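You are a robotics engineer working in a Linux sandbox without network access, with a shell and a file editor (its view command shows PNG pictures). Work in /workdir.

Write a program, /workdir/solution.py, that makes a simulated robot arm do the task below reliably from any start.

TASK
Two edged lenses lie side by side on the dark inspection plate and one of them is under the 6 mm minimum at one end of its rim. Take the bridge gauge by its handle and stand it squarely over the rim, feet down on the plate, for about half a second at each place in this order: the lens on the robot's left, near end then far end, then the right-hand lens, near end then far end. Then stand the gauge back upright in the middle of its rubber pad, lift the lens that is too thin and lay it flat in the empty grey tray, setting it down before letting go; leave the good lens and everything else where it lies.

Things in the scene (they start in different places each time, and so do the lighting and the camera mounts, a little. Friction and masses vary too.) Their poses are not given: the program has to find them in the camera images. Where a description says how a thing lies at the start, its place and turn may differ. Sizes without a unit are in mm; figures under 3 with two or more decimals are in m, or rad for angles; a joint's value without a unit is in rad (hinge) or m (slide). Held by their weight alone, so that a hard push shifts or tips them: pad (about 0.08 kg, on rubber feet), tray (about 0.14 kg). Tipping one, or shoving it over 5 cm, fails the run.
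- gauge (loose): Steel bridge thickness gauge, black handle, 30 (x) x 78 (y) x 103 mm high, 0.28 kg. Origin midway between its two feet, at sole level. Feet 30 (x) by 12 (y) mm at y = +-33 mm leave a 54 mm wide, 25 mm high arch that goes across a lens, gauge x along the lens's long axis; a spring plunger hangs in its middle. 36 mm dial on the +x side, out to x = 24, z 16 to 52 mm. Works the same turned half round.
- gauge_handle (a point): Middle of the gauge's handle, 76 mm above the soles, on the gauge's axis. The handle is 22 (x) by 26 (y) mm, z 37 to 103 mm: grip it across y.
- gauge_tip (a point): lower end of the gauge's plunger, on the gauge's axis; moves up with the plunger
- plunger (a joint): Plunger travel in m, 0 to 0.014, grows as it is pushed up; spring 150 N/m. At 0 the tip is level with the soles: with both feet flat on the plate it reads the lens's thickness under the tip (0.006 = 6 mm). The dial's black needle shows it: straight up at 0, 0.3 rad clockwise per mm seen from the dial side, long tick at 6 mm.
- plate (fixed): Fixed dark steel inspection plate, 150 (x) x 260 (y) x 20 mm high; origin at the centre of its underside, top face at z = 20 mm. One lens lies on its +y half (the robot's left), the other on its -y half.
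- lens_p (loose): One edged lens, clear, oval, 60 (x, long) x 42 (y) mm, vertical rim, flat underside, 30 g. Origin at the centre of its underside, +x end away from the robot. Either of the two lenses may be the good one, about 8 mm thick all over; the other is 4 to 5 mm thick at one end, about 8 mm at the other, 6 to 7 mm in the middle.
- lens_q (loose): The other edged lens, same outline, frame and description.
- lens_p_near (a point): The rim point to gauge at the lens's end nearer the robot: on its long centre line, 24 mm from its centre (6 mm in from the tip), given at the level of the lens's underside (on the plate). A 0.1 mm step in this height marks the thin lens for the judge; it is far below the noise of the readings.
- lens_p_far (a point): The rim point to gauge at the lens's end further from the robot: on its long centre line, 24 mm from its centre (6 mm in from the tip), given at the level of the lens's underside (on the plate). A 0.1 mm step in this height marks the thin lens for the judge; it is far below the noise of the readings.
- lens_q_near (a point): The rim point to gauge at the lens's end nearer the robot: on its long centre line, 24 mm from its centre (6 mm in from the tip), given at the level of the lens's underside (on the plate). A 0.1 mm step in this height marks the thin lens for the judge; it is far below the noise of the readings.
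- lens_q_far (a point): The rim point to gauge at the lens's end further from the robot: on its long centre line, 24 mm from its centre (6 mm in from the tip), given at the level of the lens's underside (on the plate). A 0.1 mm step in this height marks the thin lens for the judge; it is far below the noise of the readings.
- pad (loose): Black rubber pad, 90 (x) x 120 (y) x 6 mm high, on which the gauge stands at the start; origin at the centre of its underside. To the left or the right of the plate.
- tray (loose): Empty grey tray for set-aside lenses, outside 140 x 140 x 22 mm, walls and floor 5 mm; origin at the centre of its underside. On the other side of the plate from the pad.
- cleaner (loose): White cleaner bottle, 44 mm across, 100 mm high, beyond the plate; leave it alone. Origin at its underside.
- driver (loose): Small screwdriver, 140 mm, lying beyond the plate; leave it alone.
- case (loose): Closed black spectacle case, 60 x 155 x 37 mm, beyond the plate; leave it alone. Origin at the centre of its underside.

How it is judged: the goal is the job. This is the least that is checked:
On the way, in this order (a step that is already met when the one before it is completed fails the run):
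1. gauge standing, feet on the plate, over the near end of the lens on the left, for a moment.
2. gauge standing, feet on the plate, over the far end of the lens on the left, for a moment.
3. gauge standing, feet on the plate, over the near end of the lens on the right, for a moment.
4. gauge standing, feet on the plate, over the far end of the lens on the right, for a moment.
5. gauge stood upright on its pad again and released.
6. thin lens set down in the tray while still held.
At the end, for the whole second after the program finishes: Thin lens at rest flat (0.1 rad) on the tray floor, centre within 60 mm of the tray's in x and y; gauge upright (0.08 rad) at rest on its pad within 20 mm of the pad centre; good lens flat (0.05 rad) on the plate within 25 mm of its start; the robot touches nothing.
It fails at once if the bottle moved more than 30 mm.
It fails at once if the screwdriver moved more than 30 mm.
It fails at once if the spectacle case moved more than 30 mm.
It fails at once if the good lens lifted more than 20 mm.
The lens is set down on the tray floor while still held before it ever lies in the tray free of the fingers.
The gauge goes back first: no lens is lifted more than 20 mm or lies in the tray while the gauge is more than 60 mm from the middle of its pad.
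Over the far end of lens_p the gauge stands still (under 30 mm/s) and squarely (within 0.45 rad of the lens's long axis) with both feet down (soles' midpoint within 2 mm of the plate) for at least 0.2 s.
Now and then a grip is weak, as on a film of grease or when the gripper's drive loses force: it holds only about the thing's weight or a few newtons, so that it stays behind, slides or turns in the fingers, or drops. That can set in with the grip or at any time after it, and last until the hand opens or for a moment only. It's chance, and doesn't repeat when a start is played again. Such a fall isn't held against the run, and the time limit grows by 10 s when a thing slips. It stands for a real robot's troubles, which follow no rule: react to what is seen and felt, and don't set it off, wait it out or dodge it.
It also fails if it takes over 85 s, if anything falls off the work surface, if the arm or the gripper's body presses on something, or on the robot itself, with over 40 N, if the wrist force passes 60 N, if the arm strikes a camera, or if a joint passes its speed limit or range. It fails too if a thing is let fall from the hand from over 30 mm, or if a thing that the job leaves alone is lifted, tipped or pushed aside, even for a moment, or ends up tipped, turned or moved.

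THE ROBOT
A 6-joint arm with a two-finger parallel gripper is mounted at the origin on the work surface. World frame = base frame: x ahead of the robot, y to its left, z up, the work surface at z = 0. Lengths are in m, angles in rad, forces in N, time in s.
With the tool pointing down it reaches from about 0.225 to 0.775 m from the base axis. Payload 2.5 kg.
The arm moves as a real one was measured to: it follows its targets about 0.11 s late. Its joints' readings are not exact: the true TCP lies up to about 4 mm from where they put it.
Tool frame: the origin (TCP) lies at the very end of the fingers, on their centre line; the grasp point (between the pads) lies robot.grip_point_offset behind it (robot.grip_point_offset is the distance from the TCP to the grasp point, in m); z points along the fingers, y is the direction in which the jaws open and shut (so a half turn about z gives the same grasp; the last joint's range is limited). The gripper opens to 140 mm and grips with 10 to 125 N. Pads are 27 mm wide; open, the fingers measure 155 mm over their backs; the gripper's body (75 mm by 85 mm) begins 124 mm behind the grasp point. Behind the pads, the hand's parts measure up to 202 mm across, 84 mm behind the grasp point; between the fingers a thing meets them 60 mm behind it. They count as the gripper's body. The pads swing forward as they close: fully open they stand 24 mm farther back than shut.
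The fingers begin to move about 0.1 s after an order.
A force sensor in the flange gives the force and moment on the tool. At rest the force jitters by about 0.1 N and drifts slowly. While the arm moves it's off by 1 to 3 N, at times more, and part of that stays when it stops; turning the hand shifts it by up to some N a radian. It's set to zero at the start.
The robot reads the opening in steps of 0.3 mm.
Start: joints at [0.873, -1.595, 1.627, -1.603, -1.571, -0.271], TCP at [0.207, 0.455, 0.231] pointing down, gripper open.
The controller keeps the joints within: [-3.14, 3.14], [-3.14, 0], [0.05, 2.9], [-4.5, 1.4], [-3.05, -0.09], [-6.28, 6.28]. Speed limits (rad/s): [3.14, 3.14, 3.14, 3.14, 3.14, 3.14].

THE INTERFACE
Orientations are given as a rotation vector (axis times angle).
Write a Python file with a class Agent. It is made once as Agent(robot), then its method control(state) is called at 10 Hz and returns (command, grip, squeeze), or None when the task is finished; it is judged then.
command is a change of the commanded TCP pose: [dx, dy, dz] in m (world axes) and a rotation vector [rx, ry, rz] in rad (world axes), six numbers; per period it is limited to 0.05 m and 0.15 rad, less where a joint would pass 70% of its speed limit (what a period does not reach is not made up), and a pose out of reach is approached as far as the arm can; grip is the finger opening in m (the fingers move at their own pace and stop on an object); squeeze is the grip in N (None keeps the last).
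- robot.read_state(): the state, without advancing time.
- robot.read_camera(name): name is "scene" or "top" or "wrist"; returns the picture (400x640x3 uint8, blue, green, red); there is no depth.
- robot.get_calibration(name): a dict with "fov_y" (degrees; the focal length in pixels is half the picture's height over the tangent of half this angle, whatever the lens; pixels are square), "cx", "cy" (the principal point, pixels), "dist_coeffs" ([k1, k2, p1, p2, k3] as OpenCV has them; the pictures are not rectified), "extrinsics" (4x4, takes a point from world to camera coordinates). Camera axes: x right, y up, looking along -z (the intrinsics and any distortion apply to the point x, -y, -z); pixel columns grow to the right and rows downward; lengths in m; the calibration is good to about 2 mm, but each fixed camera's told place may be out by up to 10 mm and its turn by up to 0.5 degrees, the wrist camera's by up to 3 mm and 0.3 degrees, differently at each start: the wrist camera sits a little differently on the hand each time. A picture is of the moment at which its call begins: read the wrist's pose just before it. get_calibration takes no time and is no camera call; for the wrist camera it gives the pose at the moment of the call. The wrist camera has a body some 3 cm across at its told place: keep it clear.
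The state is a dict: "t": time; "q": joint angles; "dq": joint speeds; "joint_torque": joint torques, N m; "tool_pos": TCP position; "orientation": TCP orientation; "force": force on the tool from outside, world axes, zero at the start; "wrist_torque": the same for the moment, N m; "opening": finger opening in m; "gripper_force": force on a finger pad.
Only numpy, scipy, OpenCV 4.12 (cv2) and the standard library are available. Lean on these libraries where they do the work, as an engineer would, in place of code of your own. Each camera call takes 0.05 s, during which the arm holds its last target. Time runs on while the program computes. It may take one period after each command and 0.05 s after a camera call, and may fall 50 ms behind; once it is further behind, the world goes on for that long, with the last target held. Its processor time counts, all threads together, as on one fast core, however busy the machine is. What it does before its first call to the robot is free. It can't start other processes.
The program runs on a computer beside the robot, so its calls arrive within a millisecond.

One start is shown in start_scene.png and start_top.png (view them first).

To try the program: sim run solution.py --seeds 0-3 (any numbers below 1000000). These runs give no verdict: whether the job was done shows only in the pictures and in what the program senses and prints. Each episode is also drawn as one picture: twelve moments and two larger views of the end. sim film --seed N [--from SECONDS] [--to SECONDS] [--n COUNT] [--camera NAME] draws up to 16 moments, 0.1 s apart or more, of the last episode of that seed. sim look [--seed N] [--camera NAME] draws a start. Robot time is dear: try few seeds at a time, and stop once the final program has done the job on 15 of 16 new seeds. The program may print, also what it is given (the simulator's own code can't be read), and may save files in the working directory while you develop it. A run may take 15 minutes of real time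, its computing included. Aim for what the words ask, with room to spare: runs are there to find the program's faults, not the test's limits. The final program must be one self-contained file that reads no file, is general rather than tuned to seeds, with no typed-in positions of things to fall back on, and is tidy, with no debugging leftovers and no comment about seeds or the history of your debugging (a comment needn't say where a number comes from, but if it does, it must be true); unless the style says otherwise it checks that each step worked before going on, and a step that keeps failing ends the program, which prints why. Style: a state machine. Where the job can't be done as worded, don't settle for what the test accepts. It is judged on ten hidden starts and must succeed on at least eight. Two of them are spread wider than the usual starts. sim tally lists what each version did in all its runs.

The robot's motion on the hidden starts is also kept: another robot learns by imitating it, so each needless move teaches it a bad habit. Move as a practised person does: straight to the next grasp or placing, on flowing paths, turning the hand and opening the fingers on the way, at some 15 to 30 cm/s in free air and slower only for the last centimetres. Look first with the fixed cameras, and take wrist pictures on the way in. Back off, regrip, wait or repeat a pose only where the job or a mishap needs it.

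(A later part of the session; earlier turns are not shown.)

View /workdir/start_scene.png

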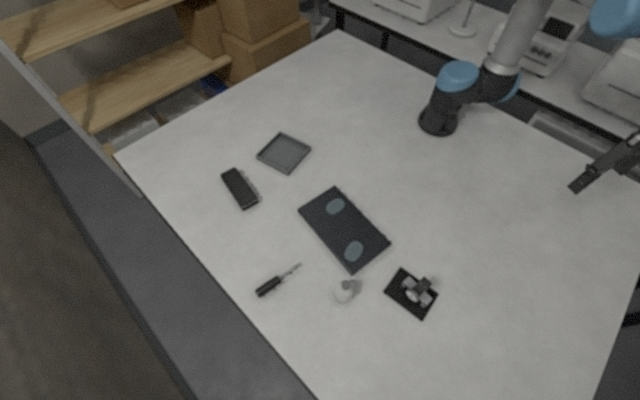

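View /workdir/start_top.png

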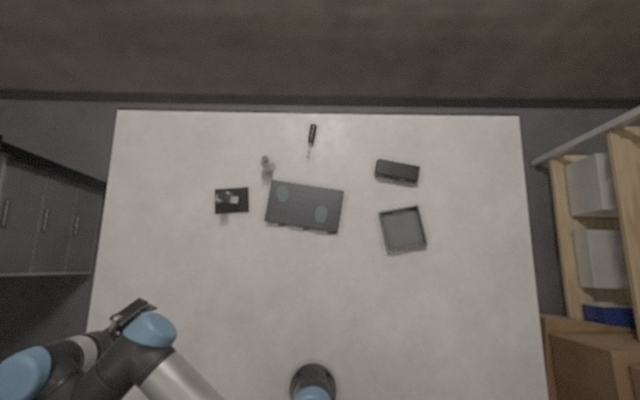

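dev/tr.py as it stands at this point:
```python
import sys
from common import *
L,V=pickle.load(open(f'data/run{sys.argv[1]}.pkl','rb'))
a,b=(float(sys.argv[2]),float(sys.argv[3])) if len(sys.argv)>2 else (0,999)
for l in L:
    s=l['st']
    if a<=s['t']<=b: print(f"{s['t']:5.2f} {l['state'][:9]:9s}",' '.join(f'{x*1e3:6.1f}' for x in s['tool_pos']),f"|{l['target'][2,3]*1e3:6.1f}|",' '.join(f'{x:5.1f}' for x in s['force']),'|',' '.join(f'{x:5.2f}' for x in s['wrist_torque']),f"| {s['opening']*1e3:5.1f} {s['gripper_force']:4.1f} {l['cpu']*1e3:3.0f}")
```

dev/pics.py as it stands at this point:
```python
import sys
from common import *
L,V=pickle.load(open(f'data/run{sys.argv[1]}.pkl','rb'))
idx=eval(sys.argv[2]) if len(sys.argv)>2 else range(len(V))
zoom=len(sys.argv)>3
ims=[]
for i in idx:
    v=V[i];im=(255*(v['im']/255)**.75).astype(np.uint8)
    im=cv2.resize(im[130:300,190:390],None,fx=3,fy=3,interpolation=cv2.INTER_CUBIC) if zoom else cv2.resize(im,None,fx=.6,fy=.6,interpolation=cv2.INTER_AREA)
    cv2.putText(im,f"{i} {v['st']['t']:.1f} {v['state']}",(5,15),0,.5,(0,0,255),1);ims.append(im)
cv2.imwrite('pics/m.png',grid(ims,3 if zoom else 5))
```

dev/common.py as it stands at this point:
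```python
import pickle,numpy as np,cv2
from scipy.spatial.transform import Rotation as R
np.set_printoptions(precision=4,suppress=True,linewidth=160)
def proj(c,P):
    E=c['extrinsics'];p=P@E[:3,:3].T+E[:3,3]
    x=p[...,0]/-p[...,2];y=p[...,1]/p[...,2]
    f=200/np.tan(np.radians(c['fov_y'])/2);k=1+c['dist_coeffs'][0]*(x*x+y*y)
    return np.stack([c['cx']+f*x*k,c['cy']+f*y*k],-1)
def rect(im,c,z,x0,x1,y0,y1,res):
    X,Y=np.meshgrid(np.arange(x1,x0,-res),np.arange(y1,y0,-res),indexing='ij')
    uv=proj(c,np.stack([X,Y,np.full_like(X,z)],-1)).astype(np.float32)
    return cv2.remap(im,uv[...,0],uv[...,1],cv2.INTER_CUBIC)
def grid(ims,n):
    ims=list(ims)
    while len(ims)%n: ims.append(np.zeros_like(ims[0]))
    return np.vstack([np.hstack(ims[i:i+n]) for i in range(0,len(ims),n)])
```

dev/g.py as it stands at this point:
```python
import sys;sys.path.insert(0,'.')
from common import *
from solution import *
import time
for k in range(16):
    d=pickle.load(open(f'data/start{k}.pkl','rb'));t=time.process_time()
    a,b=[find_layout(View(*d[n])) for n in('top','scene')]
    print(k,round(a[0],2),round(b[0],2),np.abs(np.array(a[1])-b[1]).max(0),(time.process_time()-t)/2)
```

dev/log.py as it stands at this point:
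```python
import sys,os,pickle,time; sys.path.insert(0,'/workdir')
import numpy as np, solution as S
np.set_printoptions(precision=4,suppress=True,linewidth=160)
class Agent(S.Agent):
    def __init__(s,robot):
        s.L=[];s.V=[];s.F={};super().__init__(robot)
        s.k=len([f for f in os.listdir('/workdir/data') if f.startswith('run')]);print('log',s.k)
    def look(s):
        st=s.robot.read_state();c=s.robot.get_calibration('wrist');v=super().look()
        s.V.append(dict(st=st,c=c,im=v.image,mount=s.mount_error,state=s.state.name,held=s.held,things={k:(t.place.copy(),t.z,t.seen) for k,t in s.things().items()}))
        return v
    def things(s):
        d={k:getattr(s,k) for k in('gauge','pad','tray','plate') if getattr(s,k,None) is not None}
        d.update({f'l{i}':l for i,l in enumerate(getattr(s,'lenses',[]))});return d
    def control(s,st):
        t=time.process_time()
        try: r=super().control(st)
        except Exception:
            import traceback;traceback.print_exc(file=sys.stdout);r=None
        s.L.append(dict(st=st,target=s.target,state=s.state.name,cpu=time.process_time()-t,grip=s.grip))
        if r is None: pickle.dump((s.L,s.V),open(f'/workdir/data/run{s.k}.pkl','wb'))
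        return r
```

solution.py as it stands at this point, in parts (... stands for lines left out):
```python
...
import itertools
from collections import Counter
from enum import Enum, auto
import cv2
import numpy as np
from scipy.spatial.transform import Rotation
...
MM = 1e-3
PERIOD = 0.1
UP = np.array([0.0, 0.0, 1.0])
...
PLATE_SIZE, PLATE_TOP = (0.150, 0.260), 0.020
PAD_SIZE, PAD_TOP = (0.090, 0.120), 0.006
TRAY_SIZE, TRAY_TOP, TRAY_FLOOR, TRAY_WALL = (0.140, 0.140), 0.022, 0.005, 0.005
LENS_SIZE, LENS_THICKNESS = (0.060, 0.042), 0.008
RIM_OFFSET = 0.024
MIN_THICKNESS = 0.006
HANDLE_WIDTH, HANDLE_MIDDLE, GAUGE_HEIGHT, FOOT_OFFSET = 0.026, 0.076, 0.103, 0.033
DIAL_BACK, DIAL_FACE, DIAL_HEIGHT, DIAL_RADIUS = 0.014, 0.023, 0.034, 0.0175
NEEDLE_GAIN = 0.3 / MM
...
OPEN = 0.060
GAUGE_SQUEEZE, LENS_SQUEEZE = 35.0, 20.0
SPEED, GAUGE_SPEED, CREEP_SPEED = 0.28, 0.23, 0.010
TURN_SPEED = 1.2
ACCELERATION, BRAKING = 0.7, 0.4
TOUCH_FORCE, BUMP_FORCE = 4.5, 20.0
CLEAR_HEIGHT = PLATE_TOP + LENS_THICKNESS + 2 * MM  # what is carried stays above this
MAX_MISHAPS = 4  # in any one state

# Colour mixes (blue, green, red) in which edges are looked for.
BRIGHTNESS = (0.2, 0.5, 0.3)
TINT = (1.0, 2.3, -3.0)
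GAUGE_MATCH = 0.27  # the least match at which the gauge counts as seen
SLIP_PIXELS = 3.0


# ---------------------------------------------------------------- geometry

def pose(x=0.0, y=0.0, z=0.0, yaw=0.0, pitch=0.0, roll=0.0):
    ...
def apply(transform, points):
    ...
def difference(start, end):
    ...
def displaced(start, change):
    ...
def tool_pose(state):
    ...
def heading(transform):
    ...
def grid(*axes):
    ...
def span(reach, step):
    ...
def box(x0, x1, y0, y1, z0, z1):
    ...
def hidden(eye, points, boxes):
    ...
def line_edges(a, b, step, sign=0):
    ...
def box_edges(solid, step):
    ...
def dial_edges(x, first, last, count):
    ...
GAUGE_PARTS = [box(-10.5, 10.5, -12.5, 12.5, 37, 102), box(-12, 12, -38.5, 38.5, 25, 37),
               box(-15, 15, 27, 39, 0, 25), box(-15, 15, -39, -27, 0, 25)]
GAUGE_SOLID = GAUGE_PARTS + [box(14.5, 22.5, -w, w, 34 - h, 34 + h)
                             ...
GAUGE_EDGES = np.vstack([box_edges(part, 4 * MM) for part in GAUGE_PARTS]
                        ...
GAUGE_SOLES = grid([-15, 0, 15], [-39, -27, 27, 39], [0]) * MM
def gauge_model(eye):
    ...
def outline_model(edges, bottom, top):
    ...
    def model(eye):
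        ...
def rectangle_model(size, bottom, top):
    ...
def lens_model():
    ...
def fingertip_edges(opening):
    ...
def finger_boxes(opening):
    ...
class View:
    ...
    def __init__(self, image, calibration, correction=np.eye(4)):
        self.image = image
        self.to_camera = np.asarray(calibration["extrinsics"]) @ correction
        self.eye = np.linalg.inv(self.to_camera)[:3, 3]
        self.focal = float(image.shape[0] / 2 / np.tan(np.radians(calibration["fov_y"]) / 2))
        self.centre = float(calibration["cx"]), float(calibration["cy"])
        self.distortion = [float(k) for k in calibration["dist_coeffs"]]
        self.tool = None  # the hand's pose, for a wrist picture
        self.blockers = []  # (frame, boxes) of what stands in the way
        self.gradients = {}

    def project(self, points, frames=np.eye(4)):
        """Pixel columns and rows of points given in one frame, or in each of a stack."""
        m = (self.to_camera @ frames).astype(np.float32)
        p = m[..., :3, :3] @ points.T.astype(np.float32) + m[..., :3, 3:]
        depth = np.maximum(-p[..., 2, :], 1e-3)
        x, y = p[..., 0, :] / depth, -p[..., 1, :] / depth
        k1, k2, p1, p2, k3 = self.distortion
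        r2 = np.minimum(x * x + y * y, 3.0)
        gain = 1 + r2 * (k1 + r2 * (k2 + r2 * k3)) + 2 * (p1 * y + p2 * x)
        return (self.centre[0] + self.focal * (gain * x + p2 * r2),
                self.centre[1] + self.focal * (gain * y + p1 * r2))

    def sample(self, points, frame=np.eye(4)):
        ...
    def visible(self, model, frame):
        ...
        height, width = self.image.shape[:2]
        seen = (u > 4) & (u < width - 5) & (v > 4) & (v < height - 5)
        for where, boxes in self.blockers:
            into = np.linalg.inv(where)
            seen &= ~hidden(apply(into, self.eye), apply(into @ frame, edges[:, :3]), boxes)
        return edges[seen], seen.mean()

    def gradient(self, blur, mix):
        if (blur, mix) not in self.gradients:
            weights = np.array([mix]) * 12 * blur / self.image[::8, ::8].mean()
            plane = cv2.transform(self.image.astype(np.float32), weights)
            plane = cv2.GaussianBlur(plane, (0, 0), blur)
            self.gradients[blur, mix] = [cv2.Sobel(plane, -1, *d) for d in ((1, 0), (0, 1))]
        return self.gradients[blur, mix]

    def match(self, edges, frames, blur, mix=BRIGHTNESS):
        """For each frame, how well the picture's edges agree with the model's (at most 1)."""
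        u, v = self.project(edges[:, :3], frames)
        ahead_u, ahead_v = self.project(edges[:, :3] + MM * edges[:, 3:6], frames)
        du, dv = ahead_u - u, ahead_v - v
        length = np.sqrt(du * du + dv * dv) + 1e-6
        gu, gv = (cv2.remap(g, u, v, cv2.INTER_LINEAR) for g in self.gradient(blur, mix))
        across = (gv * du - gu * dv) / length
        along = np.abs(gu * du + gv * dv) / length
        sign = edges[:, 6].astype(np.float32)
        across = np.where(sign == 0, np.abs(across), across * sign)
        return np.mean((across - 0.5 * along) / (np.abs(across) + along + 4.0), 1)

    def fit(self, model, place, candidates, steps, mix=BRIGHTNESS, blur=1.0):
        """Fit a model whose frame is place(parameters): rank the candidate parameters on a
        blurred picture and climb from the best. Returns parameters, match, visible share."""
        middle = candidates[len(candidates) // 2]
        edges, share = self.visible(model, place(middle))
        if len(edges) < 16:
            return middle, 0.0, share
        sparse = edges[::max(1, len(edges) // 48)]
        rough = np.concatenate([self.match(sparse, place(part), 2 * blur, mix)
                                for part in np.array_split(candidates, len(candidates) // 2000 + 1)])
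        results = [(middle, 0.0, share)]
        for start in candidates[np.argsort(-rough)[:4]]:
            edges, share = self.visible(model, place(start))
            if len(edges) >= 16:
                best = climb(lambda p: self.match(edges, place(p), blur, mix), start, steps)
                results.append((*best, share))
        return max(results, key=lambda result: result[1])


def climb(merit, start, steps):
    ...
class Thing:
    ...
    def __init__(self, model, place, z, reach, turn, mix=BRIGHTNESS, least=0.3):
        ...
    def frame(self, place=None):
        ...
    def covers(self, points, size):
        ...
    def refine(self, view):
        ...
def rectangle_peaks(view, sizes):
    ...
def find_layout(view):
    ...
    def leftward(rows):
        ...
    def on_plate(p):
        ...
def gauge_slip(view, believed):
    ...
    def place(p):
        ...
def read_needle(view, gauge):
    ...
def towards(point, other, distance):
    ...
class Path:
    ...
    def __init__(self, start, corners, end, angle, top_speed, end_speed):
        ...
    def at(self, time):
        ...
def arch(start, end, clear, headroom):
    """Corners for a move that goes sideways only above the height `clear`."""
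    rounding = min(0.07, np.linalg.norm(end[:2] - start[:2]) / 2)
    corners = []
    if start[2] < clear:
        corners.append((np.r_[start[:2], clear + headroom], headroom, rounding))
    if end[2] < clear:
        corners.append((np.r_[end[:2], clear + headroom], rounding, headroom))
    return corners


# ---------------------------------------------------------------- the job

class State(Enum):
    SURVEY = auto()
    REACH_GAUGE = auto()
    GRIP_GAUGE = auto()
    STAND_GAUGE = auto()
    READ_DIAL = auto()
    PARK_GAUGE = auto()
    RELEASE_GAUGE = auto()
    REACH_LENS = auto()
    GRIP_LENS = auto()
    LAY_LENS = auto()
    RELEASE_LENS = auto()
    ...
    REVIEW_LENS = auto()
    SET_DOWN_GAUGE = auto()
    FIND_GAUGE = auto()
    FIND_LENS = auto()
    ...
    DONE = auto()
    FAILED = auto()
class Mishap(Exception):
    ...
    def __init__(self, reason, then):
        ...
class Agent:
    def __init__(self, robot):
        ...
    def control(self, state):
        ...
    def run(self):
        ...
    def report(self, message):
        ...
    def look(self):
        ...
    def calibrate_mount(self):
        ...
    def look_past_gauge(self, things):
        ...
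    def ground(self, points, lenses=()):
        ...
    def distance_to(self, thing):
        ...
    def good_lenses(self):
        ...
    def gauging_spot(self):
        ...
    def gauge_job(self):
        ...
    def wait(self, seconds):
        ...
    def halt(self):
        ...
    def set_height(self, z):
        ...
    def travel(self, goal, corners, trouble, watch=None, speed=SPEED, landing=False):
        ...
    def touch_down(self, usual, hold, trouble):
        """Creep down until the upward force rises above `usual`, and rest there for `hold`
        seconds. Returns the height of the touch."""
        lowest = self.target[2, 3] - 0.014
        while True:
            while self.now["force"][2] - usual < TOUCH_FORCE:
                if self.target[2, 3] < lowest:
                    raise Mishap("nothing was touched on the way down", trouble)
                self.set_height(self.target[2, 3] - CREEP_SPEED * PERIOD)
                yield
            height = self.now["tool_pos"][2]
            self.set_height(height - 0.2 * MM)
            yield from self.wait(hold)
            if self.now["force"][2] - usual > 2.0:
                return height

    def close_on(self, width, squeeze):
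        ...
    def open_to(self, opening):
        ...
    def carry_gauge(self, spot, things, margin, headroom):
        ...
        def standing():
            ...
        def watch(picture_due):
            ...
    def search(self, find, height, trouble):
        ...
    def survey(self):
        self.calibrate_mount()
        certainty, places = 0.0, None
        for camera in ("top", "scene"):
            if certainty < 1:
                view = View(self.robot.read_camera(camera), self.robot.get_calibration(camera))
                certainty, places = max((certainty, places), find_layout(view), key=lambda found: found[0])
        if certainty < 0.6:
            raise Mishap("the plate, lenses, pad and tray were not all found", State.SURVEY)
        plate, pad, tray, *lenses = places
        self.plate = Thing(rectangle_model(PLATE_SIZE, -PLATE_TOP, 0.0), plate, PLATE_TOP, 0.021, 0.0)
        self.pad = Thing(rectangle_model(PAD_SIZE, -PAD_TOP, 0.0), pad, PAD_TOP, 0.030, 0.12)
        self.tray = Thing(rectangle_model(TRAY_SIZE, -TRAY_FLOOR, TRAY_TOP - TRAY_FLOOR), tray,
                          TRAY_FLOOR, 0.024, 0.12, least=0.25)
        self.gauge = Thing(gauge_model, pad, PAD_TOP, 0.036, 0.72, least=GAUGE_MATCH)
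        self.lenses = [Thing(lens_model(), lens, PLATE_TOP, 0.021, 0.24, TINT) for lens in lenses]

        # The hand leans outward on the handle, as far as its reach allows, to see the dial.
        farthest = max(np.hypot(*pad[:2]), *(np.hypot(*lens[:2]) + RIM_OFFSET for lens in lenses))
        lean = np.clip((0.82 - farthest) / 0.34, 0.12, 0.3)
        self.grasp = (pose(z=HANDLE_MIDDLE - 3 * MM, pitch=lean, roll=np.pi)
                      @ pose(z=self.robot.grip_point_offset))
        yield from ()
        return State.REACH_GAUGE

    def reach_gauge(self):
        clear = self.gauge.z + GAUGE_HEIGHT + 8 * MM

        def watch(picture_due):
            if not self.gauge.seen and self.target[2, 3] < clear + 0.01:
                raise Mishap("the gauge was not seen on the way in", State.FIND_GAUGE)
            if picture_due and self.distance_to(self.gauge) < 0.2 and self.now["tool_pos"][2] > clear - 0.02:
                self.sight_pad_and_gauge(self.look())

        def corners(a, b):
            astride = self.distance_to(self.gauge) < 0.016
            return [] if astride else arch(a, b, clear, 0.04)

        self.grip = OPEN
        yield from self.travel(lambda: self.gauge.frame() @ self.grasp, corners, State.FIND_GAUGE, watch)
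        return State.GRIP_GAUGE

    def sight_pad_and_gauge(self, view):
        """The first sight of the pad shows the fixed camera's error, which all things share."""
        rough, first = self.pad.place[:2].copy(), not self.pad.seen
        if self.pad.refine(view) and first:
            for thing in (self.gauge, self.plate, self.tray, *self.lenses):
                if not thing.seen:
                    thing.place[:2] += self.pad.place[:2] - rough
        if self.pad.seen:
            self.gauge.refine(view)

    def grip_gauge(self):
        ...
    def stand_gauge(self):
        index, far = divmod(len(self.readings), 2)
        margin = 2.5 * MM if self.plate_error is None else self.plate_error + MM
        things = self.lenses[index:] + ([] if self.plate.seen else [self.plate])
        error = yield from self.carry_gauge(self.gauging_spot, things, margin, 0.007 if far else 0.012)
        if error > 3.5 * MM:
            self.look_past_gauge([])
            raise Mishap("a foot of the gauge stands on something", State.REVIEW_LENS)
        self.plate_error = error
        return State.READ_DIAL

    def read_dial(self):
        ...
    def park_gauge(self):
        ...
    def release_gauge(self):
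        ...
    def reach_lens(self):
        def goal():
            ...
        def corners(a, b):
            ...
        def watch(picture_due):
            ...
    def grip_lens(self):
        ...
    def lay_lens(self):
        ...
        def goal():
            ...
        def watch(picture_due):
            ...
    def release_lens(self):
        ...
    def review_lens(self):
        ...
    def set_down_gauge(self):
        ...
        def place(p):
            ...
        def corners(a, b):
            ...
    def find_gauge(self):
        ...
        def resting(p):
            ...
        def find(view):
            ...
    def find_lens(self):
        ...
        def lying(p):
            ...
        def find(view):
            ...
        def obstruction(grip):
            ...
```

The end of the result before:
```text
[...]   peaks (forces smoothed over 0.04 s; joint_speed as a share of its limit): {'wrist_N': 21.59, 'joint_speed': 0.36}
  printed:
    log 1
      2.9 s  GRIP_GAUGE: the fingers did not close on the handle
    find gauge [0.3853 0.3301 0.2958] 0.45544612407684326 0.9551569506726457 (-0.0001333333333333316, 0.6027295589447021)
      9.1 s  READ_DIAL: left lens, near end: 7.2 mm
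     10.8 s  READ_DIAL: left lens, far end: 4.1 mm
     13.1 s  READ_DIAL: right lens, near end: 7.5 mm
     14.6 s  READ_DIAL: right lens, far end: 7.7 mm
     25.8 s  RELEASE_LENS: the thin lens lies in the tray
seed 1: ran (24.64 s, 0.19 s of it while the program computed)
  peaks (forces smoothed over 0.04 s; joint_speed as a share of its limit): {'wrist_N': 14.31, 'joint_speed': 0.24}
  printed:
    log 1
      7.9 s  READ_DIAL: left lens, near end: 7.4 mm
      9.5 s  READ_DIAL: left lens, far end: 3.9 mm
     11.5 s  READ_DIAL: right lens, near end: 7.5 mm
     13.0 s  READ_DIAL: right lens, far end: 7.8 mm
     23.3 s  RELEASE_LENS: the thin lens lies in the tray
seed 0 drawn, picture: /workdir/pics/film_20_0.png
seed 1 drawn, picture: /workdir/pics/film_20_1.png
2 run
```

```bash
cd /workdir; python3 - <<'E'
import re
s=open('dev/log.py').read()
s=s.replace("s.k=len([f for f in os.listdir('/workdir/data') if f.startswith('run')]);print('log',s.k)","""s.k=2
        while True:
            try: open(f'/workdir/data/run{s.k}.pkl','x').close();break
            except FileExistsError: s.k+=1
        print('log',s.k)""")
open('dev/log.py','w').write(s)
E
python3 dev/tr.py 1 1.5 7; python3 dev/pics.py 1
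```

View /workdir/pics/m.png

```text
 1.57 REACH_GAU  332.9  358.8  162.4 | 128.0|   2.0  -2.0  -0.9 |  0.05 -0.60 -0.00 |  60.0  0.0  29
 1.72 REACH_GAU  346.0  348.1  144.2 | 107.9|   3.7  -1.2  -0.4 |  0.04 -0.61 -0.01 |  60.0  0.0   0
 1.82 REACH_GAU  351.1  344.3  127.6 |  91.0|   4.0  -3.0  -1.9 | -0.03 -0.76  0.02 |  60.0  0.0  35
 1.97 REACH_GAU  352.5  342.8  106.0 |  77.9|   4.2  -2.8  -0.7 |  0.05 -0.66 -0.00 |  60.0  0.0  34
 2.12 REACH_GAU  352.2  342.8   89.6 |  68.6|   2.5  -2.7  -0.6 |  0.03 -0.64  0.01 |  60.0  0.0   1
 2.22 REACH_GAU  352.1  342.8   78.6 |  63.0|   1.2  -3.2  -0.7 | -0.07 -0.42  0.00 |  60.0  0.4   0
 2.32 REACH_GAU  351.8  342.8   69.5 |  61.0|   2.5  -2.1  -0.2 | -0.05 -0.50 -0.01 |  60.0  0.4   0
 2.42 GRIP_GAUG  351.7  342.8   63.9 |  61.0|   2.5  -2.9  -1.7 | -0.04 -0.50 -0.01 |  60.0  0.3   0
 2.52 GRIP_GAUG  351.7  342.8   61.6 |  61.0|   2.7  -3.1  -1.3 | -0.05 -0.52 -0.02 |  60.0  0.3   0
 2.62 GRIP_GAUG  351.7  342.8   61.1 |  61.0|   3.3  -3.2  -1.7 | -0.09 -0.61  0.01 |  37.6  0.2   0
 2.72 GRIP_GAUG  351.8  342.8   61.0 |  61.0|   3.2  -2.9  -1.6 | -0.10 -0.62  0.03 |  12.5  0.2   0
 2.82 GRIP_GAUG  351.8  342.8   61.0 |  61.0|   3.4  -3.1  -1.8 |  0.02 -0.59 -0.00 |   0.0  0.1   0
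 2.92 FIND_GAUG  351.8  342.9   61.0 |  61.0|   3.2  -2.8  -1.7 |  0.00 -0.60 -0.00 |   0.0  0.1   0
 3.02 FIND_GAUG  351.8  342.9   61.0 |  61.0|   3.0  -3.3  -1.4 |  0.01 -0.60  0.01 |   0.0  0.1   0
 3.12 FIND_GAUG  351.8  342.9   61.0 |  61.0|   3.4  -3.3  -1.8 | -0.00 -0.60 -0.00 |   0.0  0.1   0
 3.22 FIND_GAUG  351.7  342.9   61.0 |  61.0|   3.4  -3.0  -1.5 | -0.00 -0.59  0.01 |   0.0  0.1   0
 3.32 FIND_GAUG  351.8  342.9   61.0 |  61.0|   3.1  -3.1  -1.8 |  0.01 -0.60 -0.00 |   0.0  0.1   0
 3.42 FIND_GAUG  351.7  342.9   61.0 |  61.0|   3.3  -2.7  -1.8 |  0.08 -0.58 -0.02 |  22.4  0.1   0
 3.52 FIND_GAUG  351.7  342.9   61.0 |  61.0|   2.8  -2.8  -1.7 |  0.08 -0.58 -0.03 |  47.5  0.1   0
 3.62 FIND_GAUG  351.8  342.9   61.0 |  61.0|   3.3  -3.0  -1.7 |  0.02 -0.67  0.01 |  72.2  0.0   0
 3.72 FIND_GAUG  351.8  342.9   61.0 |  61.0|   3.3  -2.8  -2.0 |  0.02 -0.69  0.00 |  80.0  0.0   0
 3.82 FIND_GAUG  351.8  342.9   61.0 |  61.0|   3.5  -2.8  -1.8 |  0.01 -0.68 -0.00 |  80.0  0.0   0
 3.92 REACH_GAU  351.8  342.9   61.0 |  64.2|   3.3  -3.0  -2.2 |  0.03 -0.68  0.01 |  80.0  0.0 316
 4.35 REACH_GAU  351.7  342.8   61.6 |  73.3|   3.0  -3.5  -2.7 |  0.02 -0.69  0.00 |  80.0  0.0   0
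 4.45 REACH_GAU  351.7  342.6   65.4 |  88.7|   3.8  -3.4  -3.9 | -0.17 -0.82  0.07 |  60.7  0.3   0
 4.55 REACH_GAU  351.6  342.7   74.5 | 110.3|   3.7  -2.6  -4.1 | -0.16 -0.76  0.05 |  60.0  0.4   0
 4.65 REACH_GAU  351.7  342.8   89.8 | 133.1|   3.6  -2.9  -3.4 |  0.02 -0.69 -0.00 |  60.0  0.0   0
 4.75 REACH_GAU  352.1  342.8  110.3 | 149.2|   2.7  -4.1  -1.8 |  0.03 -0.69  0.00 |  60.0  0.0   0
 4.85 REACH_GAU  353.5  342.3  131.5 | 156.6|   3.0  -3.7  -1.9 |  0.03 -0.61 -0.00 |  60.0  0.0  38
 5.00 REACH_GAU  357.5  340.2  149.5 | 154.7|   2.4  -2.8  -2.2 |  0.06 -0.58 -0.01 |  60.0  0.0   0
 5.10 REACH_GAU  363.3  337.3  154.8 | 143.4|   1.7  -2.4  -1.5 |  0.05 -0.58 -0.01 |  60.0  0.0   0
 5.20 REACH_GAU  370.2  334.0  152.7 | 124.3|   2.8  -3.7  -1.0 |  0.01 -0.63  0.01 |  60.0  0.0  33
 5.35 REACH_GAU  375.6  331.3  140.4 | 105.0|   3.3  -2.3   1.3 |  0.03 -0.62 -0.00 |  60.0  0.0  33
 5.50 REACH_GAU  377.1  330.5  121.8 |  89.2|   2.6  -3.5  -0.5 |  0.00 -0.66  0.01 |  60.0  0.0   0
 5.60 REACH_GAU  377.0  330.6  105.6 |  76.9|   2.6  -2.6  -1.1 |  0.03 -0.68  0.00 |  60.0  0.0  36
 5.75 REACH_GAU  376.6  330.7   87.9 |  68.1|   3.7  -3.3  -0.3 |  0.01 -0.67 -0.00 |  60.0  0.0   0
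 5.85 REACH_GAU  376.5  330.7   77.5 |  62.9|   3.6  -3.0  -2.1 | -0.00 -0.70 -0.00 |  60.0  0.0   0
 5.95 REACH_GAU  376.3  330.7   69.0 |  61.0|   4.2  -3.4  -1.8 | -0.03 -0.70  0.01 |  60.0  0.0   0
 6.05 GRIP_GAUG  376.2  330.8   63.7 |  61.0|   3.0  -2.8  -1.8 | -0.01 -0.68 -0.00 |  60.0  0.0   0
 6.15 GRIP_GAUG  376.2  330.8   61.5 |  61.0|   3.5  -2.7  -2.2 | -0.01 -0.70 -0.00 |  60.0  0.0   0
 6.25 GRIP_GAUG  376.3  330.8   61.1 |  61.0|   3.4  -2.8  -1.9 | -0.02 -0.70  0.00 |  37.6  0.0   0
 6.35 GRIP_GAUG  376.4  330.8   61.2 |  61.0|   3.4  -3.4   0.4 | -0.28 -0.46  0.05 |  25.1 34.4   0
 6.45 STAND_GAU  376.4  330.8   61.2 |  64.5|   3.3  -3.5   0.4 | -0.29 -0.43  0.06 |  25.1 34.4  18
 6.60 STAND_GAU  376.2  330.8   61.6 |  74.1|   3.4  -3.1  -5.2 |  0.02 -0.99  0.00 |  25.1 34.2   0
 6.70 STAND_GAU  376.0  330.7   65.4 |  85.7|   4.3  -2.6  -5.7 |  0.04 -1.01 -0.01 |  25.1 34.2   0
 6.80 STAND_GAU  376.1  330.7   74.2 |  91.5|   2.4  -3.1  -5.7 |  0.02 -0.95 -0.00 |  25.1 34.2  25
 6.95 STAND_GAU  377.3  329.8   85.8 |  94.9|   2.0  -2.4  -4.3 |  0.12 -0.83 -0.03 |  25.1 34.2   0
```

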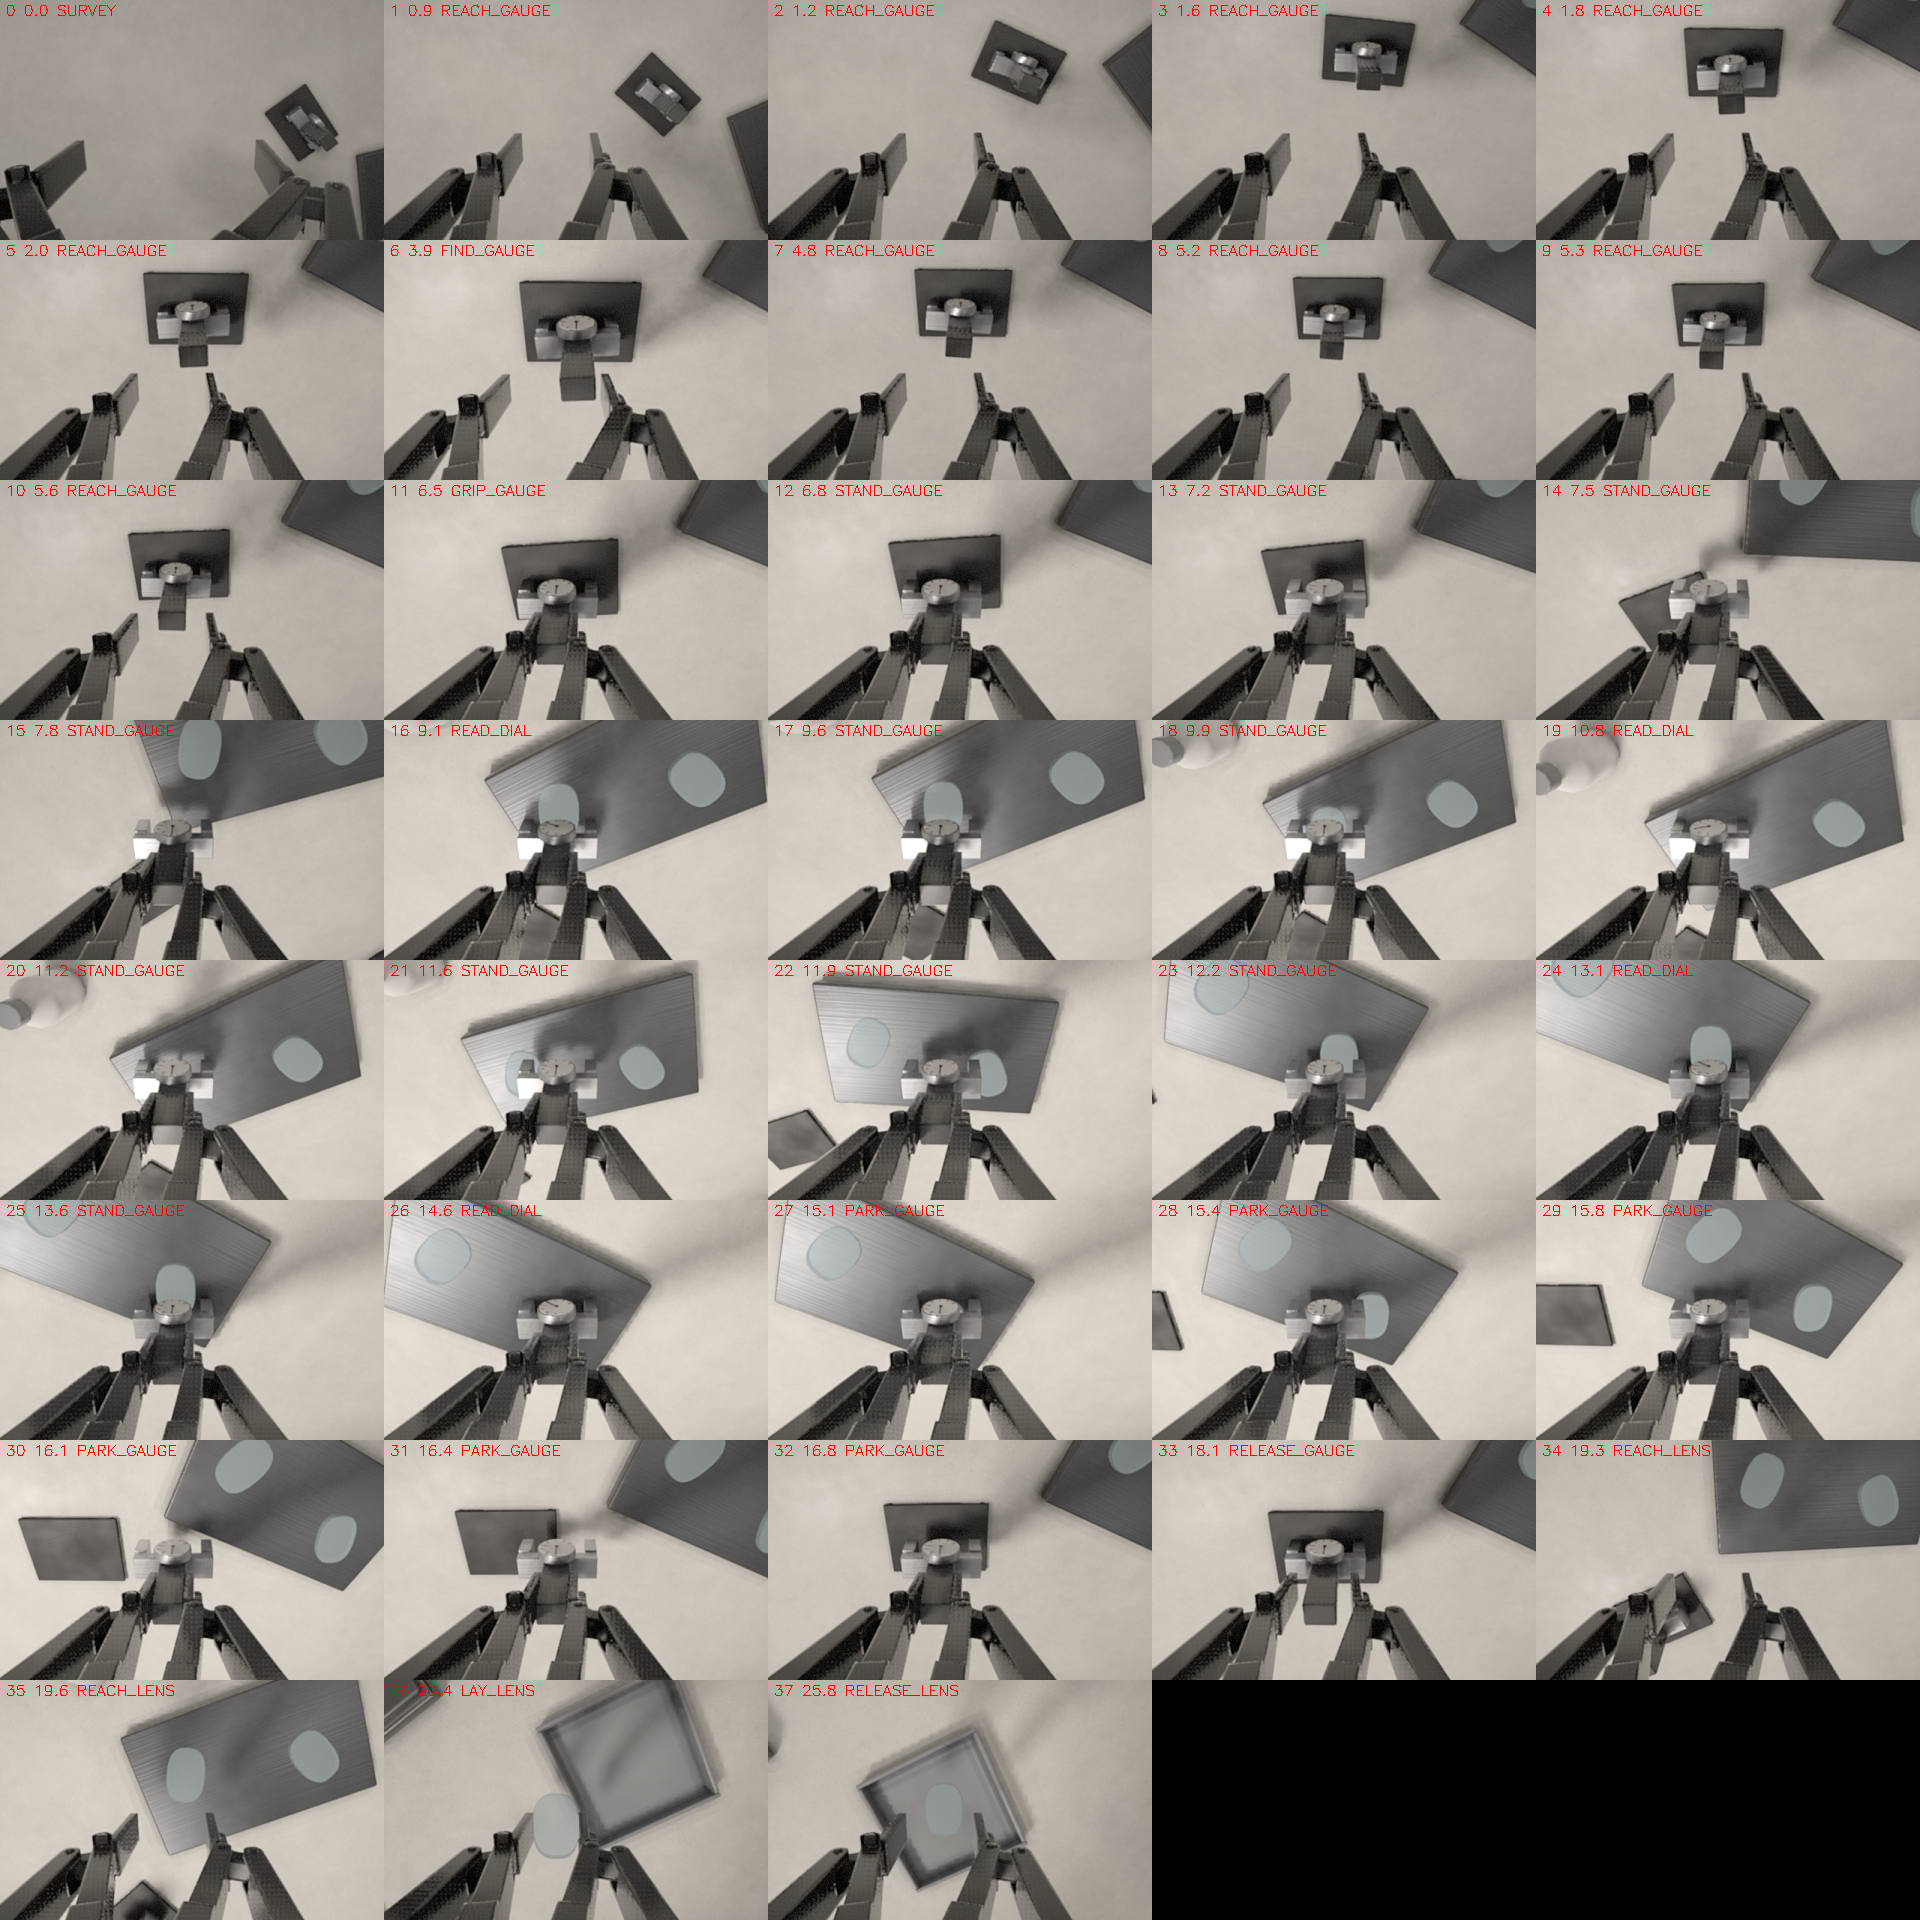

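```bash
cd /workdir; cat > dev/off.py <<'E'
import sys;sys.path.insert(0,'.')
from common import *
from solution import *
import time
def mk(v):
    tool=tool_pose(v['st']);w=View(v['im'],v['c'],tool@v['mount']@np.linalg.inv(tool));w.tool=tool;w.blockers.append((tool,finger_boxes(v['st']['opening'])));return w
def load(k): return pickle.load(open(f'data/run{k}.pkl','rb'))
E
cat > dev/g.py <<'E'
from off import *
for k in map(int,sys.argv[1:]):
    L,V=load(k);g=[v for v in V if v['state']=='GRIP_GAUGE'][0]['things'];true=g['gauge'][0];pad=g['pad'][0]
    for i,v in enumerate(V):
        if v['state']=='GRIP_GAUGE':break
        if v['state']!='REACH_GAUGE':continue
        w=mk(v);T=Thing(gauge_model,pad,.006,0,0);t=time.process_time()
        C=pad+grid(span(.03,.003),span(.03,.003),span(.72,.12))
        p,m,sh=w.fit(gauge_model,T.frame,C,[MM,MM,.02]);t=time.process_time()-t
        far=C[np.linalg.norm(C[:,:2]-true[:2],axis=1)>.012]
        pf,mf,_=w.fit(gauge_model,T.frame,far,[MM,MM,.02])
        pt,mt,_=w.fit(gauge_model,T.frame,true+grid([0.],[0.],[0.]),[MM,MM,.02])
        print(k,i,'d',np.linalg.norm(w.eye-[*true[:2],0]).round(2),'err',(p-true)*1e3,round(m,2),'true',round(mt,2),'false',round(mf,2),(pf-true)*1e3,'needle',np.round(read_needle(w,T.frame(p)),3),round(t,3),(true-pad)*1e3)
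E
python3 dev/g.py 0 1
```

```text
0 1 d 0.39 err [-0.4197  0.2597  1.3281] 0.41 true 0.42 false 0.39 [28.2053 23.8847 93.8281] needle [0.012 0.49 ] 0.095 [ -1.3303   6.3653 -96.3281]
0 2 d 0.37 err [ 0.2053 -0.2403 -6.1719] 0.43 true 0.43 false 0.21 [-17.9197  -3.6153  33.8281] needle [0.    0.344] 0.129 [ -1.3303   6.3653 -96.3281]
0 3 d 0.33 err [ 0.0803  0.1347 -1.1719] 0.47 true 0.46 false 0.25 [ -5.4197 -28.3653 213.8281] needle [0.    0.506] 0.129 [ -1.3303   6.3653 -96.3281]
1 1 d 0.45 err [-21.6782  -1.2166  69.7518] 0.31 true 0.37 false 0.31 [-21.6782  -1.2166  69.7518] needle [0.01  0.099] 0.141 [ -9.5718   2.5916 -64.7518]
1 2 d 0.41 err [34.4468 27.6584 39.7518] 0.35 true 0.4 false 0.35 [34.4468 27.6584 39.7518] needle [0.011 0.013] 0.128 [ -9.5718   2.5916 -64.7518]
1 3 d 0.37 err [  3.4468  -0.5916 114.7518] 0.46 true 0.46 false 0.22 [  9.8218  -0.2166 307.2518] needle [-0.     0.459] 0.144 [ -9.5718   2.5916 -64.7518]
1 4 d 0.34 err [  4.3218  -0.8416 132.2518] 0.46 true 0.46 false 0.21 [-1.5532 24.1584 94.7518] needle [-0.     0.508] 0.129 [ -9.5718   2.5916 -64.7518]
1 5 d 0.32 err [  4.0718  -0.9666 122.2518] 0.46 true 0.46 false 0.19 [-15.9282  -6.5916  52.2518] needle [-0.     0.544] 0.142 [ -9.5718   2.5916 -64.7518]
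1 7 d 0.34 err [-0.5532  0.1584 -7.7482] 0.49 true 0.48 false 0.26 [ -2.4282  25.0334 -25.2482] needle [-0.     0.551] 0.143 [ -9.5718   2.5916 -64.7518]
1 8 d 0.37 err [-0.4282  0.2834 -5.2482] 0.51 true 0.51 false 0.26 [ -2.1782  25.9084 -62.7482] needle [0.    0.469] 0.141 [ -9.5718   2.5916 -64.7518]
1 9 d 0.36 err [-0.0532  0.1584  7.2518] 0.51 true 0.49 false 0.25 [ -4.0532 -26.7166 139.7518] needle [-0.     0.411] 0.142 [ -9.5718   2.5916 -64.7518]
1 10 d 0.32 err [ 0.0718  0.0334 -5.2482] 0.52 true 0.52 false 0.25 [ -4.4282 -26.8416 177.2518] needle [0.    0.506] 0.131 [ -9.5718   2.5916 -64.7518]
```

```bash
cd /workdir; cat > dev/edit.py <<'E'
s=open('solution.py').read()
def rep(a,b):
    global s
    assert s.count(a)==1,(s.count(a),a)
    s=s.replace(a,b)
rep('''        m = (self.to_camera @ frames).astype(np.float32)
        p = m[..., :3, :3] @ points.T.astype(np.float32) + m[..., :3, 3:]
        depth = np.maximum(-p[..., 2, :], 1e-3)
        x, y = p[..., 0, :] / depth, -p[..., 1, :] / depth
''','''        matrices = (self.to_camera @ frames).astype(np.float32)
        columns = np.vstack([points.T, np.ones(len(points))]).astype(np.float32)
        right, up, back = (matrices[..., row, :] @ columns for row in range(3))
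        scale = 1 / np.minimum(back, -1e-3)
        x, y = -right * scale, up * scale
''')
rep('''        gain = 1 + r2 * (k1 + r2 * (k2 + r2 * k3)) + 2 * (p1 * y + p2 * x)
        return (self.centre[0] + self.focal * (gain * x + p2 * r2),
                self.centre[1] + self.focal * (gain * y + p1 * r2))
''','''        gain = self.focal * (1 + r2 * (k1 + r2 * (k2 + r2 * k3)))
        return self.centre[0] + gain * x, self.centre[1] + gain * y
''')
rep('''        k1, k2, p1, p2, k3 = self.distortion
''','''        k1, k2, _, _, k3 = self.distortion  # the lenses' distortion is radial only
''')
rep('''    def gradient(self, blur, mix):''','''    def ignore(self, model, frame):
        """Leave the outline of a thing already found out of later fits."""
        edges = model(apply(np.linalg.inv(frame), self.eye))
        outline = np.stack(self.project(edges[:, :3], frame), 1).round().astype(np.int32)
        cv2.polylines(self.weight, [outline], True, 0.0, 9)

    def gradient(self, blur, mix):''')
rep('''        self.gradients = {}
''','''        self.gradients = {}
        self.weight = np.ones(image.shape[:2], np.float32)
''')
rep('''        return self.gradients[blur, mix]
''','''        return self.gradients[blur, mix]
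''')
rep('''        return np.mean((across - 0.5 * along) / (np.abs(across) + along + 4.0), 1)
''','''        agreement = (across - 0.5 * along) / (np.abs(across) + along + 4.0)
        return np.sum(agreement * length, 1) / np.sum(length, 1)
''')
rep('''        cv2.polylines(self.weight, [outline], True, 0.0, 9)
''','''        cv2.polylines(self.weight, [outline], True, 0.0, 9)
        self.gradients.clear()
''')
rep("[cv2.Sobel(plane, -1, *d) for d in ((1, 0), (0, 1))]","[cv2.Sobel(plane, -1, *d) * self.weight for d in ((1, 0), (0, 1))]")
rep("len(candidates) // 2000 + 1","len(candidates) // 500 + 1")
rep('''        for start in candidates[np.argsort(-rough)[:4]]:
            edges, share''','''        for _ in range(3):
            start = candidates[rough.argmax()]
            rough[np.all(np.abs(candidates - start) < 7 * np.array(steps), 1)] -= 1
            edges, share''')
open('solution.py','w').write(s)
E
python3 dev/edit.py; sed -i 's/        w=mk(v);T=/        w=mk(v);w.ignore(rectangle_model(PAD_SIZE,-PAD_TOP,0),pose(*pad[:2],PAD_TOP,pad[2]));T=/' dev/g.py; export OPENBLAS_NUM_THREADS=1; python3 dev/g.py 0 1; python3 dev/tr.py 1 7 26 | awk '$10>6 || $9>6 || $8>9'
```

```text
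0 1 d 0.39 err [-0.2947  0.1347 16.3281] 0.46 true 0.46 false 0.2 [-3.0447 13.6347 13.8281] needle [0.012 0.531] 0.032 [ -1.3303   6.3653 -96.3281]
0 2 d 0.37 err [ 0.4553 -0.3653 -3.6719] 0.45 true 0.45 false 0.18 [ 16.8303   1.3847 -98.6719] needle [0.    0.343] 0.029 [ -1.3303   6.3653 -96.3281]
0 3 d 0.33 err [ 0.2053 -0.1153 -3.6719] 0.46 true 0.46 false 0.2 [-20.2947  -3.4903 -21.1719] needle [-0.     0.512] 0.03 [ -1.3303   6.3653 -96.3281]
1 1 d 0.45 err [  2.5718  -0.0916 134.7518] 0.37 true 0.37 false 0.27 [  4.3218  -6.0916 122.2518] needle [-0.002  0.384] 0.026 [ -9.5718   2.5916 -64.7518]
1 2 d 0.41 err [  3.3218  -0.2166 134.7518] 0.43 true 0.43 false 0.25 [  5.0718  -9.2166 127.2518] needle [0.012 0.717] 0.029 [ -9.5718   2.5916 -64.7518]
1 3 d 0.37 err [  3.8218  -0.4666 127.2518] 0.46 true 0.46 false 0.2 [-13.3032  -7.0916 334.7518] needle [-0.     0.466] 0.027 [ -9.5718   2.5916 -64.7518]
1 4 d 0.34 err [  4.1968  -0.8416 127.2518] 0.48 true 0.48 false 0.2 [-14.9282  -7.0916 194.7518] needle [-0.    0.52] 0.029 [ -9.5718   2.5916 -64.7518]
1 5 d 0.32 err [  4.1968  -0.9666 124.7518] 0.49 true 0.49 false 0.19 [-15.6782  -5.4666  32.2518] needle [-0.    0.53] 0.026 [ -9.5718   2.5916 -64.7518]
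1 7 d 0.34 err [-0.1782  0.2834  2.2518] 0.49 true 0.49 false 0.21 [ -2.1782  25.1584 -37.7482] needle [0.    0.564] 0.028 [ -9.5718   2.5916 -64.7518]
1 8 d 0.37 err [-0.0532  0.1584 17.2518] 0.48 true 0.49 false 0.24 [-20.0532  -3.7166  84.7518] needle [-0.     0.483] 0.03 [ -9.5718   2.5916 -64.7518]
1 9 d 0.36 err [-0.0532  0.0334  7.2518] 0.49 true 0.48 false 0.22 [-21.1782  -3.0916  69.7518] needle [-0.     0.414] 0.028 [ -9.5718   2.5916 -64.7518]
1 10 d 0.32 err [ 0.0718 -0.0916 -2.7482] 0.48 true 0.49 false 0.2 [-13.9282  -2.4666  14.7518] needle [0.    0.504] 0.029 [ -9.5718   2.5916 -64.7518]
 8.80 STAND_GAU  517.5  173.9   74.6 |  74.4|   2.2  -6.8   6.6 | -0.35  0.63  0.05 |  25.1 35.3   0
 8.90 STAND_GAU  517.5  173.8   74.5 |  74.4|   0.3  -7.2   9.7 | -0.32  1.38  0.15 |  25.1 35.6   0
10.55 STAND_GAU  555.9  145.4   74.4 |  74.2|   1.0  -6.7   8.5 | -0.29  1.14  0.12 |  25.1 35.5   0
12.80 STAND_GAU  459.8   18.8   74.8 |  74.6|   1.2  -2.2  15.9 |  0.10  1.78  0.03 |  25.1 36.0   0
12.90 STAND_GAU  459.9   18.8   74.8 |  74.6|   0.8  -2.1  16.9 |  0.21  2.11  0.01 |  25.1 36.0   0
13.00 STAND_GAU  459.8   18.9   74.9 |  74.6|   1.9  -2.4   7.8 |  0.20  0.86  0.03 |  25.1 35.4   0
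13.10 READ_DIAL  459.8   18.9   74.9 |  74.6|   2.3  -2.4   6.9 |  0.16  0.64  0.02 |  25.1 35.4  51
13.25 STAND_GAU  459.8   18.9   74.9 |  78.1|   2.3  -2.5   7.5 |  0.16  0.62  0.01 |  25.1 35.4   0
14.30 STAND_GAU  504.6   30.7   74.7 |  74.5|   1.7  -3.2   6.5 | -0.06  0.51  0.07 |  25.1 35.2   0
14.40 STAND_GAU  504.7   30.6   74.6 |  74.5|   0.4  -3.6  10.0 | -0.08  1.42  0.09 |  25.1 35.6   0
17.55 PARK_GAUG  386.0  327.3   60.9 |  60.7|   1.1  -5.7  12.8 | -0.95  1.40  0.16 |  25.1 36.1   0
17.65 PARK_GAUG  386.1  327.3   60.9 |  60.7|  -0.0  -6.3  13.8 | -1.11  1.81  0.18 |  25.1 36.3   0
17.75 PARK_GAUG  385.9  327.3   61.0 |  60.7|   0.7  -5.1   6.2 | -0.66  0.80  0.12 |  25.1 35.5   0
21.00 GRIP_LENS  541.2  156.3   14.3 |  17.3|  -3.5  -6.8  18.0 | -0.57  2.62 -0.25 |  60.0  9.0   0
24.65 LAY_LENS   526.9 -406.4    1.1 |   0.9|   2.1  -5.7   6.7 |  0.20  0.16 -0.06 |  40.0 20.2   0
```

```bash
cd /workdir; cat > dev/ed.py <<'E'
class Ed:
    def __enter__(s): s.s=open('/workdir/solution.py').read();return s
    def __call__(s,a,b):
        assert s.s.count(a)==1,(s.s.count(a),a)
        s.s=s.s.replace(a,b)
    def between(s,a,b,new):
        i=s.s.index(a);j=s.s.index(b,i) if b else len(s.s);s.s=s.s[:i]+new+s.s[j:]
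    def __exit__(s,t,*a):
        if t is None: open('/workdir/solution.py','w').write(s.s)
E
cat > dev/edit.py <<'E'
from ed import Ed
with Ed() as rep:
    rep("GAUGE_MATCH = 0.27","GAUGE_MATCH = 0.3")
    rep('''        if self.pad.seen:
            self.gauge.refine(view)''','''        if self.pad.seen:
            view.ignore(self.pad.model, self.pad.frame())
            self.gauge.refine(view)''')
    rep("self.plate_error + MM","self.plate_error + 1.5 * MM")
E
python3 dev/edit.py; sim run dev/log.py --seeds 3-8
```

```text
seed 3: ran (15.66 s, 1.16 s of it while the program computed)
  peaks (forces smoothed over 0.04 s; joint_speed as a share of its limit): {'wrist_N': 4.85, 'joint_speed': 0.25}
  printed:
    log 3
      4.9 s  STAND_GAUGE: the gauge has slipped in the fingers
    set down [ 0.0005 -0.0215  0.02  ] 0.38431867957115173 -0.0022686852336473804
    find gauge [ 0.5357 -0.2438 -0.3363] 0.36222630739212036 0.9155555555555556 (0.0011333333333333362, 0.6564838886260986)
      8.4 s  STAND_GAUGE: the gauge has slipped in the fingers
    set down [-0.0021 -0.0046  0.0125] 0.30351778864860535 0.008714441005113784
    find gauge [ 0.5014 -0.0193 -0.2378] 0.3700868785381317 0.8444444444444444 (0.003333333333333338, 0.020740780979394913)
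    find gauge [ 0.4999 -0.0189 -0.2341] 0.39618489146232605 1.0 (0.010066666666666677, 0.028234317898750305)
    find gauge [ 0.4995 -0.0187 -0.2341] 0.4384138882160187 1.0 (-0.00019999999999999833, 0.016431421041488647)
     13.8 s  FIND_GAUGE: the gauge is not standing anywhere near
     13.8 s  FAILED: giving up, because the gauge is not standing anywhere near
seed 4: ran (23.72 s, 0.17 s of it while the program computed)
  peaks (forces smoothed over 0.04 s; joint_speed as a share of its limit): {'wrist_N': 21.76, 'joint_speed': 0.29}
  printed:
    log 2
      6.4 s  READ_DIAL: left lens, near end: 7.4 mm
      8.0 s  READ_DIAL: left lens, far end: 3.9 mm
     10.0 s  READ_DIAL: right lens, near end: 7.5 mm
     11.6 s  READ_DIAL: right lens, far end: 7.4 mm
     22.4 s  RELEASE_LENS: the thin lens lies in the tray
seed 5: ran (30.1 s, 0.45 s of it while the program computed)
  peaks (forces smoothed over 0.04 s; joint_speed as a share of its limit): {'wrist_N': 16.09, 'joint_speed': 0.23}
  printed:
    log 5
      5.5 s  STAND_GAUGE: the gauge has slipped in the fingers
    set down [-0.0022 -0.0075  0.    ] 0.49081626534461975 0.02624942010468604
    find gauge [ 0.5629 -0.3333  0.0383] 0.43657681345939636 0.8536585365853658 (6.666666666666858e-05, 0.47375190258026123)
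     12.6 s  READ_DIAL: left lens, near end: 7.6 mm
     14.2 s  READ_DIAL: left lens, far end: 7.5 mm
     16.0 s  READ_DIAL: right lens, near end: 7.3 mm
     17.6 s  READ_DIAL: right lens, far end: 4.2 mm
     28.8 s  RELEASE_LENS: the thin lens lies in the tray
seed 6: ran (26.23 s, 0.18 s of it while the program computed)
  peaks (forces smoothed over 0.04 s; joint_speed as a share of its limit): {'wrist_N': 26.0, 'joint_speed': 0.29}
  printed:
    log 4
      7.1 s  READ_DIAL: left lens, near end: 7.6 mm
      8.8 s  READ_DIAL: left lens, far end: 7.7 mm
     10.7 s  READ_DIAL: right lens, near end: 7.3 mm
     12.3 s  READ_DIAL: right lens, far end: 3.9 mm
     24.9 s  RELEASE_LENS: the thin lens lies in the tray
seed 7: ran (27.95 s, 0.15 s of it while the program computed)
  peaks (forces smoothed over 0.04 s; joint_speed as a share of its limit): {'wrist_N': 15.56, 'joint_speed': 0.3}
  printed:
    log 6
      6.2 s  READ_DIAL: left lens, near end: 7.3 mm
      7.8 s  READ_DIAL: left lens, far end: 4.3 mm
      9.8 s  READ_DIAL: right lens, near end: 7.5 mm
     11.4 s  READ_DIAL: right lens, far end: 7.5 mm
     26.6 s  RELEASE_LENS: the thin lens lies in the tray
seed 8: ran (24.71 s, 0.16 s of it while the program computed)
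  peaks (forces smoothed over 0.04 s; joint_speed as a share of its limit): {'wrist_N': 30.14, 'joint_speed': 0.28}
  printed:
    log 7
      6.5 s  READ_DIAL: left lens, near end: 7.7 mm
      8.1 s  READ_DIAL: left lens, far end: 7.8 mm
     10.1 s  READ_DIAL: right lens, near end: 7.4 mm
     11.7 s  READ_DIAL: right lens, far end: 4.1 mm
     23.4 s  RELEASE_LENS: the thin lens lies in the tray
seed 3 drawn, picture: /workdir/pics/film_26_3.png
seed 4 drawn, picture: /workdir/pics/film_26_4.png
seed 5 drawn, picture: /workdir/pics/film_26_5.png
seed 6 drawn, picture: /workdir/pics/film_26_6.png
seed 7 drawn, picture: /workdir/pics/film_26_7.png
seed 8 drawn, picture: /workdir/pics/film_26_8.png
6 run
```

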